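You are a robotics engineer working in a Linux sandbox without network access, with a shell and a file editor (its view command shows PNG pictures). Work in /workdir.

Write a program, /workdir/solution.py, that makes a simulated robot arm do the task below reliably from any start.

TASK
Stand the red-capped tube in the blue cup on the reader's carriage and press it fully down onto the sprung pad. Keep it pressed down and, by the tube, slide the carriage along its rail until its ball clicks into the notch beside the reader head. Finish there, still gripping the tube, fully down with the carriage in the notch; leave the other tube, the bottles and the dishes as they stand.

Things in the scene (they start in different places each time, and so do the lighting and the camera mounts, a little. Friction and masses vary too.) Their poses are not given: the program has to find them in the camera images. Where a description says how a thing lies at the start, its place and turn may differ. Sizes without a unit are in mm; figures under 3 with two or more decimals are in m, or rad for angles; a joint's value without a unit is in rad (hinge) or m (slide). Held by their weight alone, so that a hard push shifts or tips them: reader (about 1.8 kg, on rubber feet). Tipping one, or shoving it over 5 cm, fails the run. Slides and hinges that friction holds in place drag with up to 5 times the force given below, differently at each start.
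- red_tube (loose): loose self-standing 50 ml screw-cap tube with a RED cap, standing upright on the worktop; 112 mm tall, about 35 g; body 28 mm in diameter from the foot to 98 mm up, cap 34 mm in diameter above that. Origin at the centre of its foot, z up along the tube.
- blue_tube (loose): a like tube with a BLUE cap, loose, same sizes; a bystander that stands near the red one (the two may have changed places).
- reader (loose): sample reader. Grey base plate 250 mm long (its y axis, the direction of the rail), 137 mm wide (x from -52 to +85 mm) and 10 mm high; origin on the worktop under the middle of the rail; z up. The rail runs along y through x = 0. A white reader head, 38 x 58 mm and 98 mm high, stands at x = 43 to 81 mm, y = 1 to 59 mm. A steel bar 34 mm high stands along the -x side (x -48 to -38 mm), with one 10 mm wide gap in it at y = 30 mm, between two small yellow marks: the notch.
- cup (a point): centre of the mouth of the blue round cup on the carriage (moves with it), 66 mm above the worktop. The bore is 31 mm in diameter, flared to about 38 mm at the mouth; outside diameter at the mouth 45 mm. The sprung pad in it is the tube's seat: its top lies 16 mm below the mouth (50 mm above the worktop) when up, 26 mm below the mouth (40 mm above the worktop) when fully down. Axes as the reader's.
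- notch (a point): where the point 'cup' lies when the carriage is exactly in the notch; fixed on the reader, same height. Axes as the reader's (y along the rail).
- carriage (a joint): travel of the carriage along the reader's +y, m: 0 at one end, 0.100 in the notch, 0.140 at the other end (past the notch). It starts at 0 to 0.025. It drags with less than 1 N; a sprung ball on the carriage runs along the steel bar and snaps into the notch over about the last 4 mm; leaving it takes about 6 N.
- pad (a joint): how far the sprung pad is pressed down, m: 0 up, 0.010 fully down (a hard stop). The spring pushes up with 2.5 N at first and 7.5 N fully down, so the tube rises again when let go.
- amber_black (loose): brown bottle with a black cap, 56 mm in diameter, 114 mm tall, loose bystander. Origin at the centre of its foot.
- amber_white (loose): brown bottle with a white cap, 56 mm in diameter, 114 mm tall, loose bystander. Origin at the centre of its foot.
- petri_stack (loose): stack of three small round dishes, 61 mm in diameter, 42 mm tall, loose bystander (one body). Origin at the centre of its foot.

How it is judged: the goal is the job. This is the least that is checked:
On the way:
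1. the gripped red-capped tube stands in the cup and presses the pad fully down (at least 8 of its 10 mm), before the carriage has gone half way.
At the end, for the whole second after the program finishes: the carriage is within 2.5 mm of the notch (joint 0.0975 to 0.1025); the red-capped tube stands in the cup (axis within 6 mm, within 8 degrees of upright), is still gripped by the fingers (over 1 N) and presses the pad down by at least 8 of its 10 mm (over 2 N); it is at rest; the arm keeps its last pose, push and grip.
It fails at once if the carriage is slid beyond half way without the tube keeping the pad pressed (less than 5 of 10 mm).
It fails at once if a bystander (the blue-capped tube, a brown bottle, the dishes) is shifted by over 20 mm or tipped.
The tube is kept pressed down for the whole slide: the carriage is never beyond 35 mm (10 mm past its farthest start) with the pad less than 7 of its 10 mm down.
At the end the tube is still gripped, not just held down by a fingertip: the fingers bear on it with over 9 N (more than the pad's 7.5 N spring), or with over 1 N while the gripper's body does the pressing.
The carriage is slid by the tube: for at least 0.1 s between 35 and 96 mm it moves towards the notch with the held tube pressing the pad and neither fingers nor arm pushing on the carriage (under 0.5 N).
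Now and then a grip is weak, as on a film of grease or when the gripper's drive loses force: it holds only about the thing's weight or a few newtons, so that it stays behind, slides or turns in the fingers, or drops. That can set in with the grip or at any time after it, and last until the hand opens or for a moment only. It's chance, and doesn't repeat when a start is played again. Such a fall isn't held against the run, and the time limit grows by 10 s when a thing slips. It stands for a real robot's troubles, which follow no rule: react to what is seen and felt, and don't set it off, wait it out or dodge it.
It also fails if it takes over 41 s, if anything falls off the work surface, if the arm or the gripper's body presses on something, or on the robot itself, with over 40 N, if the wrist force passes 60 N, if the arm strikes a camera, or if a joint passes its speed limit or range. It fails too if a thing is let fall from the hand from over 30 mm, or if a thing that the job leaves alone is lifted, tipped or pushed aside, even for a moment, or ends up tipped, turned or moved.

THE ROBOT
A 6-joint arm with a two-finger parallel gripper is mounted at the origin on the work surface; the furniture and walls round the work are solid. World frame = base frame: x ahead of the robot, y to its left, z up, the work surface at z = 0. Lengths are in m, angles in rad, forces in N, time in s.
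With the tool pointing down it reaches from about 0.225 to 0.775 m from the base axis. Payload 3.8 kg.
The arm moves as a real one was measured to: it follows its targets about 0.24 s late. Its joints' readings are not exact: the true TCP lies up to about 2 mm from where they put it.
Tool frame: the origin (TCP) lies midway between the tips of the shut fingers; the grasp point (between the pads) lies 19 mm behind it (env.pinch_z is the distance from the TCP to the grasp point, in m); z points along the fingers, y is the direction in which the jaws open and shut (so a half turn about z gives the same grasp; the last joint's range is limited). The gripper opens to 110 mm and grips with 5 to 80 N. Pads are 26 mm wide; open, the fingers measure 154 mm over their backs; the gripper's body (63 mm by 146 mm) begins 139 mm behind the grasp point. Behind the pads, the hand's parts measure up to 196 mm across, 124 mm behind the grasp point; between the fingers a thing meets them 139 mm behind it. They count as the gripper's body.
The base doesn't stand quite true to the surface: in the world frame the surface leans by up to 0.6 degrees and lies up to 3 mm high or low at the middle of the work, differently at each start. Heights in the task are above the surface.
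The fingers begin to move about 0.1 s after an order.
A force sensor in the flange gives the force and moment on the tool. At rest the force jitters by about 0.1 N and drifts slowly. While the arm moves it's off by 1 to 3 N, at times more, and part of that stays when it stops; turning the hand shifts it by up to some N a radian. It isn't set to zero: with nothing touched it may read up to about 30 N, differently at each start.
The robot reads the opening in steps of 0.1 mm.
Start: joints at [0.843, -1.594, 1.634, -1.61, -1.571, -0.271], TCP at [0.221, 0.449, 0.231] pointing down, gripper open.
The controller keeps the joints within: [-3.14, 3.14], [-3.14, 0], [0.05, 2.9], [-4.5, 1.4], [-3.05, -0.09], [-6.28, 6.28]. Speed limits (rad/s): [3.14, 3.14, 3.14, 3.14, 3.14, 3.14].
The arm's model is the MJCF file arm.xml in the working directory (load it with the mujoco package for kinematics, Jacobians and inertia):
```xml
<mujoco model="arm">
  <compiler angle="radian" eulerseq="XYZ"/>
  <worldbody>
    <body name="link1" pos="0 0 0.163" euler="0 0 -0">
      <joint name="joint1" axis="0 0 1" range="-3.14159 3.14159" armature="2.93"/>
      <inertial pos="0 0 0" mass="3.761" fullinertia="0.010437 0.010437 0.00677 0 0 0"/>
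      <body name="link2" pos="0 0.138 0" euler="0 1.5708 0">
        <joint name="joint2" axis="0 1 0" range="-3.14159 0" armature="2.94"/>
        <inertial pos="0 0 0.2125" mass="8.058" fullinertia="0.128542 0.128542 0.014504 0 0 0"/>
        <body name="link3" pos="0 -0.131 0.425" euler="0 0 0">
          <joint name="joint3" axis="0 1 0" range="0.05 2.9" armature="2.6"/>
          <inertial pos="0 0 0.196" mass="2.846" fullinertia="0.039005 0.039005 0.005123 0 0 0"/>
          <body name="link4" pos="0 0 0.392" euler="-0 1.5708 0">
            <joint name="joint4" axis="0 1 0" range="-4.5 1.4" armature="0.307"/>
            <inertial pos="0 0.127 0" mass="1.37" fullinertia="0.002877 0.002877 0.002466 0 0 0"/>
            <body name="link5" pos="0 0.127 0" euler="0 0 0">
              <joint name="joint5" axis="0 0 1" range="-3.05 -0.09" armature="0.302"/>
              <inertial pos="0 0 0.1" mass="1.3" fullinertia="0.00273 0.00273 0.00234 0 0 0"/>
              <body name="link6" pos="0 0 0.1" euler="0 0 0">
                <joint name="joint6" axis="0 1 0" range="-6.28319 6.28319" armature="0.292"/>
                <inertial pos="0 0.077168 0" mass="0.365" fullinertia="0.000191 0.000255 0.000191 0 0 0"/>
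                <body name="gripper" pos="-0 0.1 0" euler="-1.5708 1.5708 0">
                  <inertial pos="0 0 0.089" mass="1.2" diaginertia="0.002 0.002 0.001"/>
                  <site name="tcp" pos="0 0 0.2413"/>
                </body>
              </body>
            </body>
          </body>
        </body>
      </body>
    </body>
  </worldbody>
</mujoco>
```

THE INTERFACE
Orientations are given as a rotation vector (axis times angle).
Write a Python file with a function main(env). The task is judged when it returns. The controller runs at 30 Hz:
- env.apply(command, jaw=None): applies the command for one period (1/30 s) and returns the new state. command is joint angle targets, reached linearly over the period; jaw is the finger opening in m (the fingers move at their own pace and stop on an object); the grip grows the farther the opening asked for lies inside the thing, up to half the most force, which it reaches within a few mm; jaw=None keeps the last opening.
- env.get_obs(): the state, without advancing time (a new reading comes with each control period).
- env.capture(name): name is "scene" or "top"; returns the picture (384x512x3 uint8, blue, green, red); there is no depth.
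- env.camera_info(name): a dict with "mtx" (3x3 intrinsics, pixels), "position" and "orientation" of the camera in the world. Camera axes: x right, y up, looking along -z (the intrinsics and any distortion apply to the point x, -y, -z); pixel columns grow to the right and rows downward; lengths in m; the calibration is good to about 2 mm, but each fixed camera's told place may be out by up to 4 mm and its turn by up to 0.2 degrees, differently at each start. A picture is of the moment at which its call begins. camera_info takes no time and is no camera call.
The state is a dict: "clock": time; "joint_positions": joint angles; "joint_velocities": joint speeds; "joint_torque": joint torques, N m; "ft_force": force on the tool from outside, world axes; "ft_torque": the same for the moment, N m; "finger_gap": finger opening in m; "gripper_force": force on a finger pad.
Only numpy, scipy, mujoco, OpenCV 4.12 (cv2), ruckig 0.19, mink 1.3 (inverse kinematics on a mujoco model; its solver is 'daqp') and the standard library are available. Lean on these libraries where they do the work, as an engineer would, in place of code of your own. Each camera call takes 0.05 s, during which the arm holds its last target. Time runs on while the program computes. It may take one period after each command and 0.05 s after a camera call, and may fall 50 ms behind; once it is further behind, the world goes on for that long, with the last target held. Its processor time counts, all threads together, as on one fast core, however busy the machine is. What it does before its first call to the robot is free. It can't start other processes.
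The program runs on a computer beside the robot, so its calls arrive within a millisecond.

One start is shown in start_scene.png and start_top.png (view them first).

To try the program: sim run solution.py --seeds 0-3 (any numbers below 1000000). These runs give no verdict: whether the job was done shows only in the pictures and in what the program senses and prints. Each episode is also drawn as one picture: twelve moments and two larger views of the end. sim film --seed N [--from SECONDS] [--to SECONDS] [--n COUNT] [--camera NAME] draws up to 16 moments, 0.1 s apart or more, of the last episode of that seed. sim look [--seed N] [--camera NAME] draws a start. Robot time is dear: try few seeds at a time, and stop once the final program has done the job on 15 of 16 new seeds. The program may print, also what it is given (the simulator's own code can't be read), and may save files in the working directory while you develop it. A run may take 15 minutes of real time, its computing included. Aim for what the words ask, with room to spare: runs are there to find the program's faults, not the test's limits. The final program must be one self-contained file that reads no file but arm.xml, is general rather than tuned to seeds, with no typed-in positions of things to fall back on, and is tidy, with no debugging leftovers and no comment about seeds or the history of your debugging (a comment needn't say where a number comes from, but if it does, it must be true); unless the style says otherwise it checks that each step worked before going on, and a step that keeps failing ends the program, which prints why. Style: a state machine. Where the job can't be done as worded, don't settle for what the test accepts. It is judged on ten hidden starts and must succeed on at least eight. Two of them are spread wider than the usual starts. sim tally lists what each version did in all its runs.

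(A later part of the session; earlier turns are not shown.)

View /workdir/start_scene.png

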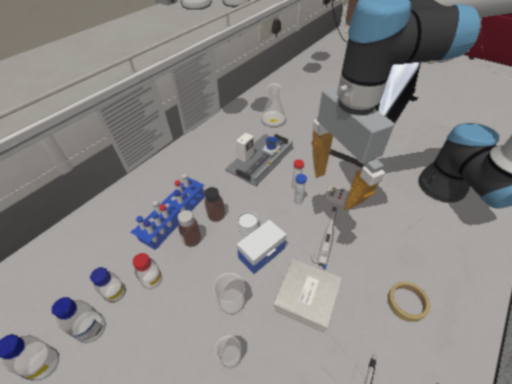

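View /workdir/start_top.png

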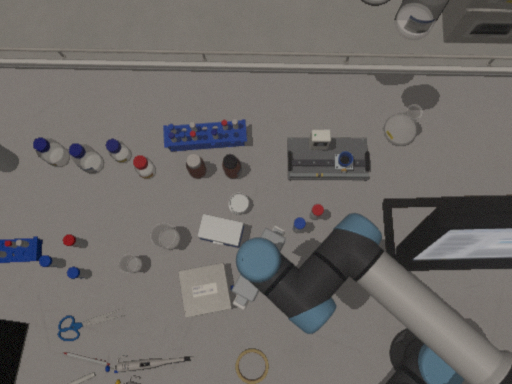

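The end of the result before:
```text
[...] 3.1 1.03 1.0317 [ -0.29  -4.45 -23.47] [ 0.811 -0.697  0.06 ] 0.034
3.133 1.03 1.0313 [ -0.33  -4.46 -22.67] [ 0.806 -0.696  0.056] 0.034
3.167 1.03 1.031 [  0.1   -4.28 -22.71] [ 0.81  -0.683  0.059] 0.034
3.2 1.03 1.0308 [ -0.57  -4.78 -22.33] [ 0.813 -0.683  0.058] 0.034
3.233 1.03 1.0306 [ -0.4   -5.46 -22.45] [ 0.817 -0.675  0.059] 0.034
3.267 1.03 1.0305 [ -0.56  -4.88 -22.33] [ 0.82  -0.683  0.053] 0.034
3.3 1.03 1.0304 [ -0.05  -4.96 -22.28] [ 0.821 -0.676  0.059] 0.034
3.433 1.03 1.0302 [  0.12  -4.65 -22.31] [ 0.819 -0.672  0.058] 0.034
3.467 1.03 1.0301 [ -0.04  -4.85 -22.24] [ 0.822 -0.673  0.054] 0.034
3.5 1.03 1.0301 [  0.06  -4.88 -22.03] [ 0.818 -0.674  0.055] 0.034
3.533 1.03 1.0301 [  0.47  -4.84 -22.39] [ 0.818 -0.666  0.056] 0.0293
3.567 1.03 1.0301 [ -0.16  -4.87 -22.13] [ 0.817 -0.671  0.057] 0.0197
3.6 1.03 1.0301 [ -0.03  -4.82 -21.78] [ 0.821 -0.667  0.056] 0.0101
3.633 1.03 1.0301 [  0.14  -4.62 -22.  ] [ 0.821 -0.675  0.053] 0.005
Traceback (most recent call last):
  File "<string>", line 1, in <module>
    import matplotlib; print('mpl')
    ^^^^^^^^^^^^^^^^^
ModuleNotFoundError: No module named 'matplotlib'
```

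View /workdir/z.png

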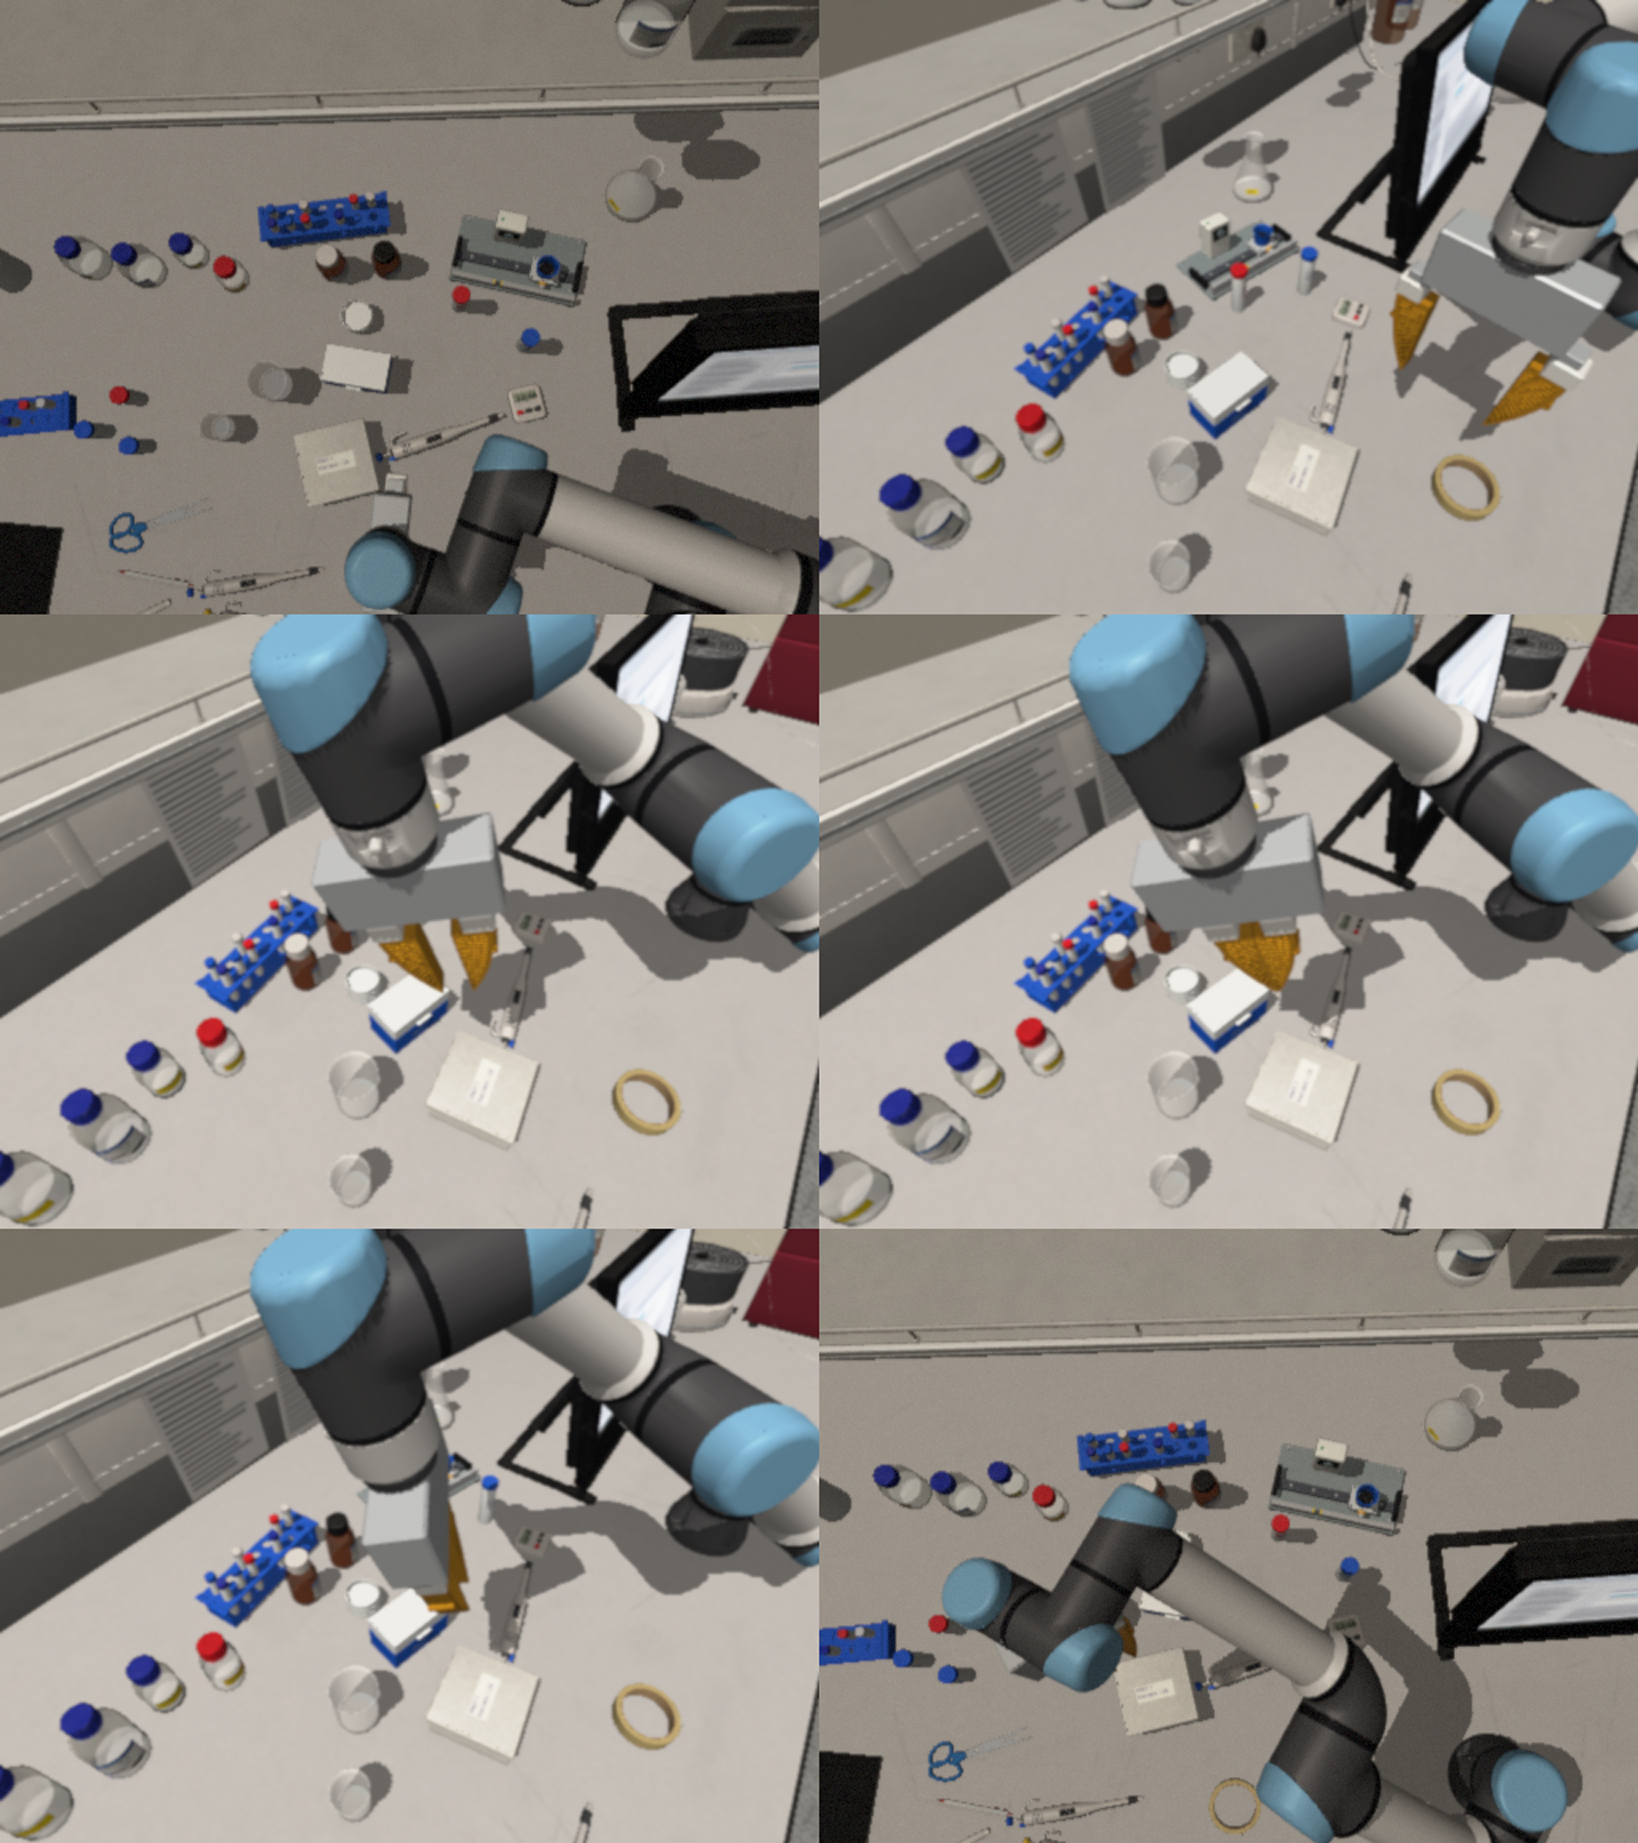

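```bash
cd /workdir; cat > t1.py <<'E'
import pickle,cv2,numpy as np,glob
from scipy.spatial.transform import Rotation as Ro
D=[pickle.load(open(f,'rb')) for f in sorted(glob.glob('data/p_*'))]
S=[{n:(d[n],d[n+'_i']) for n in('top','scene')} for d in D]+[pickle.load(open('data/f.pkl','rb'))[1][0]]
def back(i,uv,z):
    R=Ro.from_rotvec(i['orientation']).as_matrix();K=i['mtx'];r=R@[(uv[0]-K[0,2])/K[0,0],-(uv[1]-K[1,2])/K[1,1],-1]
    return i['position']+r*(z-i['position'][2])/r[2]
def proj(i,P):
    R=Ro.from_rotvec(i['orientation']).as_matrix();K=i['mtx'];c=(np.array(P)-i['position'])@R
    return np.stack([K[0,2]-K[0,0]*c[...,0]/c[...,2],K[1,2]+K[1,1]*c[...,1]/c[...,2]],-1)
rows=[]
for s,c in zip(S,[(338,168),(291,195),(324,160)]):
    P=back(s['top'][1],c,.02);print(P)
    r=[]
    for n in('top','scene'):
        u,v=proj(s[n][1],P).astype(int)
        r.append(cv2.resize(s[n][0][v-40:v+36,u-52:u+52],None,fx=8,fy=8,interpolation=cv2.INTER_NEAREST))
    rows.append(np.hstack(r))
cv2.imwrite('z.png',np.vstack(rows))
E
python t1.py
```

View /workdir/z.png

```text
[0.51839179 0.20764334 0.02      ]
[0.47174625 0.37343929 0.02      ]
[0.56025231 0.25153634 0.02      ]
```

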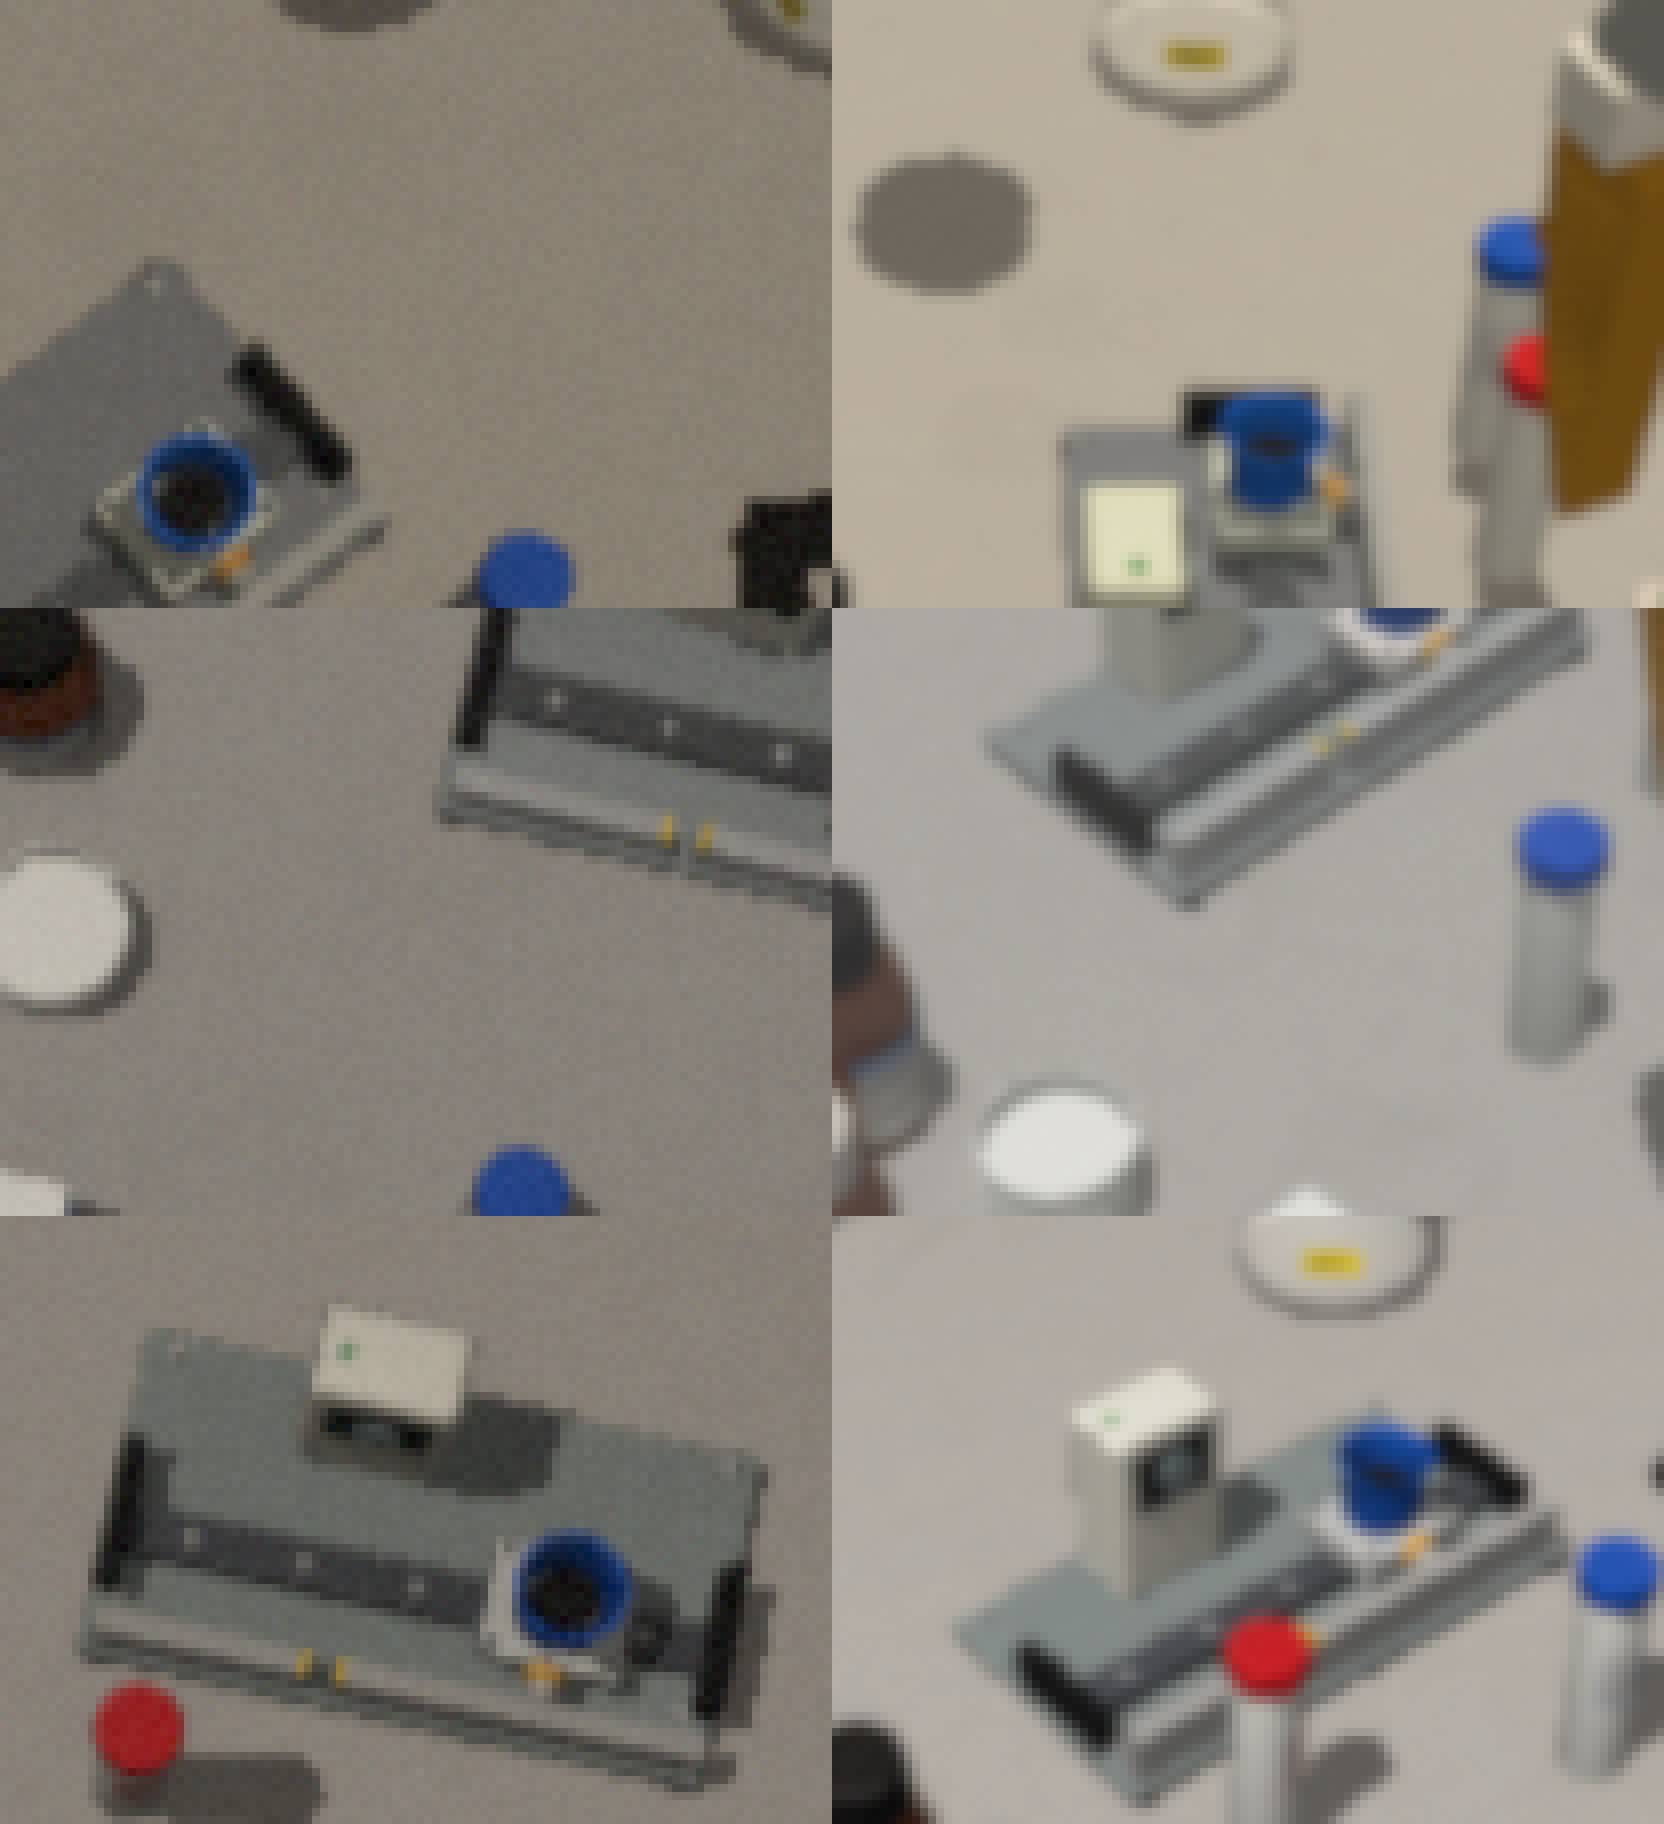

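```bash
cd /workdir; cat > t2.py <<'E'
import pickle,cv2,numpy as np,glob
from scipy.optimize import least_squares
exec(open('t1.py').read().split('rows=[]')[0])
S[0],S[1]=S[1],S[0]
def box(x0,x1,y0,y1,z0,z1):
    r=np.array([[x0,y0],[x1,y0],[x1,y1],[x0,y1]],float);return np.c_[r,[z0]*4],np.c_[r,[z1]*4]
def cone(y,r0,z0,r1,z1):
    a=np.linspace(0,2*np.pi,24,endpoint=False);c=np.c_[np.cos(a),np.sin(a)]
    return np.c_[c*r0+[0,y],[z0]*24],np.c_[c*r1+[0,y],[z1]*24]
names='railw railz s0 s1 sx sz cx cy cz0 cz barl m0 m1 cr pr'.split()
g0=np.array([10,18,114,124,30,34,24,27,18,32,122,6,11,18.5,15.5])
def model(c,g):
    railw,railz,s0,s1,sx,sz,cx,cy,cz0,cz,barl,m0,m1,cr,pr=g;y=c-70
    return [box(-52,85,-125,125,0,10),box(-sx,sx,-s1,-s0,10,sz),box(-railw,railw,-s0,s0,10,railz),box(-cx,cx,y-cy,y+cy,cz0,cz),
      cone(y,cr,cz,cr,58),cone(y,cr,58,22.5,66),cone(y,pr,58,pr,58),box(43,81,1,59,10,98),box(-sx,sx,s0,s1,10,sz),box(-48,-38,-barl,25,10,34),box(-48,-38,35,barl,10,34),
      box(-48,-38,30-m1,30-m0,34,34),box(-48,-38,30+m0,30+m1,34,34)]
SS=8
def cover(i,p,g,roi):
    u,v,w,h=roi;lab=np.zeros((h*SS,w*SS),np.uint8);R=Ro.from_euler('z',p[2]/100).as_matrix()
    M=model(p[3],g)
    for k,(lo,hi) in enumerate(M):
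        f=lambda P:np.round(((proj(i,(P@R.T+[p[0],p[1],0])/1000)-[u,v]+.5)*SS-.5)*16).astype(np.int32)
        a,b=f(lo),f(hi)
        cv2.fillConvexPoly(lab,cv2.convexHull(np.r_[a,b]),2*k+1,shift=4);cv2.fillConvexPoly(lab,b,2*k+2,shift=4)
    return np.stack([cv2.GaussianBlur(cv2.resize((lab==k).astype(np.float32),(w,h),interpolation=cv2.INTER_AREA),(0,0),.7).ravel() for k in range(2*len(M)+1)],1)
V=[];P=[]
for s,c,a in zip(S,[(338,168),(291,195),(324,160)],[-12,35,-10]):
    p=back(s['top'][1],c,.02)*1000;a=np.radians(a)
    for n in('top','scene'):
        u,v=proj(s[n][1],p/1000).astype(int);roi=(u-56,v-48,112,96)
        V.append((s[n][1],roi,s[n][0][v-48:v+48,u-56:u+56].reshape(-1,3).astype(np.float32)));P.append([p[0]-16*np.cos(a),p[1]-16*np.sin(a),a*100,12])
def res(k,p,g,img=False):
    i,roi,I=V[k];A=cover(i,p,g,roi);m=cv2.dilate((A[:,0]<.9).reshape(96,112).astype(np.uint8),np.ones((7,7))).ravel()>0
    C=np.linalg.solve(A[m].T@A[m]+1e-2*np.eye(A.shape[1]),A[m].T@I[m]+1e-2*100)
    if img:return A@C
    r=(A@C-I).ravel();return (np.sign(r)*np.sqrt(np.log1p((r/12)**2))).astype(float)
def gn(f,x,n,h=.6,lam=1):
    x=np.array(x,float)
    for _ in range(n):
        r=f(x);J=np.stack([(f(x+h*e)-f(x-h*e))/2/h for e in np.eye(len(x))],1)
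        x-=np.clip(np.linalg.solve(J.T@J+lam*np.eye(len(x)),J.T@r)*1.5,-4,4)
    return x
g=g0.astype(float)
for it in range(3):
    for k in range(6):
        if it==0 and k%2:P[k]=P[k-1]
        P[k]=gn(lambda p:res(k,p,g),P[k],14 if it==0 else 4)
    g=gn(lambda g:np.concatenate([res(k,P[k],g) for k in range(6)]),g,3)
    print(np.round(P,1),dict(zip(names,g.round(1).tolist())))
im=[np.hstack([V[k][2].reshape(96,112,3),res(k,P[k],g,1).reshape(96,112,3)]) for k in range(6)]
cv2.imwrite('z.png',cv2.resize(np.vstack([np.hstack(im[i:i+2]) for i in(0,2,4)]).clip(0,255).astype(np.uint8),None,fx=4,fy=4,interpolation=cv2.INTER_CUBIC))
E
time OMP_NUM_THREADS=1 python t2.py
```

View /workdir/z.png

```text
[[542.3 232.8 -24.8  19.3]
 [534.5 230.7 -25.1  20.8]
 [410.7 350.8  65.2   6.9]
 [409.5 350.   61.3   9. ]
 [541.4 255.1 -25.3  16.7]
 [532.7 263.8 -25.3  16.7]] {'railw': 9.4, 'railz': 19.0, 's0': 114.0, 's1': 125.7, 'sx': 29.5, 'sz': 33.4, 'cx': 23.5, 'cy': 26.9, 'cz0': 12.8, 'cz': 31.0, 'barl': 124.8, 'm0': 4.2, 'm1': 12.1, 'cr': 17.2, 'pr': 16.0}
[[542.3 232.5 -24.7  20. ]
 [534.1 230.2 -25.2  21.6]
 [410.  351.6  64.9   5.9]
 [409.9 350.1  61.1   9.1]
 [541.3 254.8 -25.5  17.2]
 [532.6 263.9 -25.2  17.1]] {'railw': 9.3, 'railz': 19.2, 's0': 113.9, 's1': 126.0, 'sx': 28.9, 'sz': 32.8, 'cx': 23.4, 'cy': 27.1, 'cz0': 12.6, 'cz': 30.6, 'barl': 128.0, 'm0': 3.8, 'm1': 12.1, 'cr': 17.0, 'pr': 16.0}
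[[542.2 232.3 -24.8  20.1]
 [534.  230.  -25.1  22. ]
 [410.  351.8  64.7   5.6]
 [410.3 350.   61.4   8.9]
 [541.2 254.5 -25.4  17.4]
 [532.6 263.9 -25.1  17. ]] {'railw': 9.3, 'railz': 19.3, 's0': 113.7, 's1': 126.3, 'sx': 28.6, 'sz': 32.1, 'cx': 23.4, 'cy': 27.1, 'cz0': 12.4, 'cz': 30.8, 'barl': 128.3, 'm0': 3.7, 'm1': 12.2, 'cr': 17.0, 'pr': 16.0}

real	0m28.626s
user	0m28.246s
sys	0m0.267s
```

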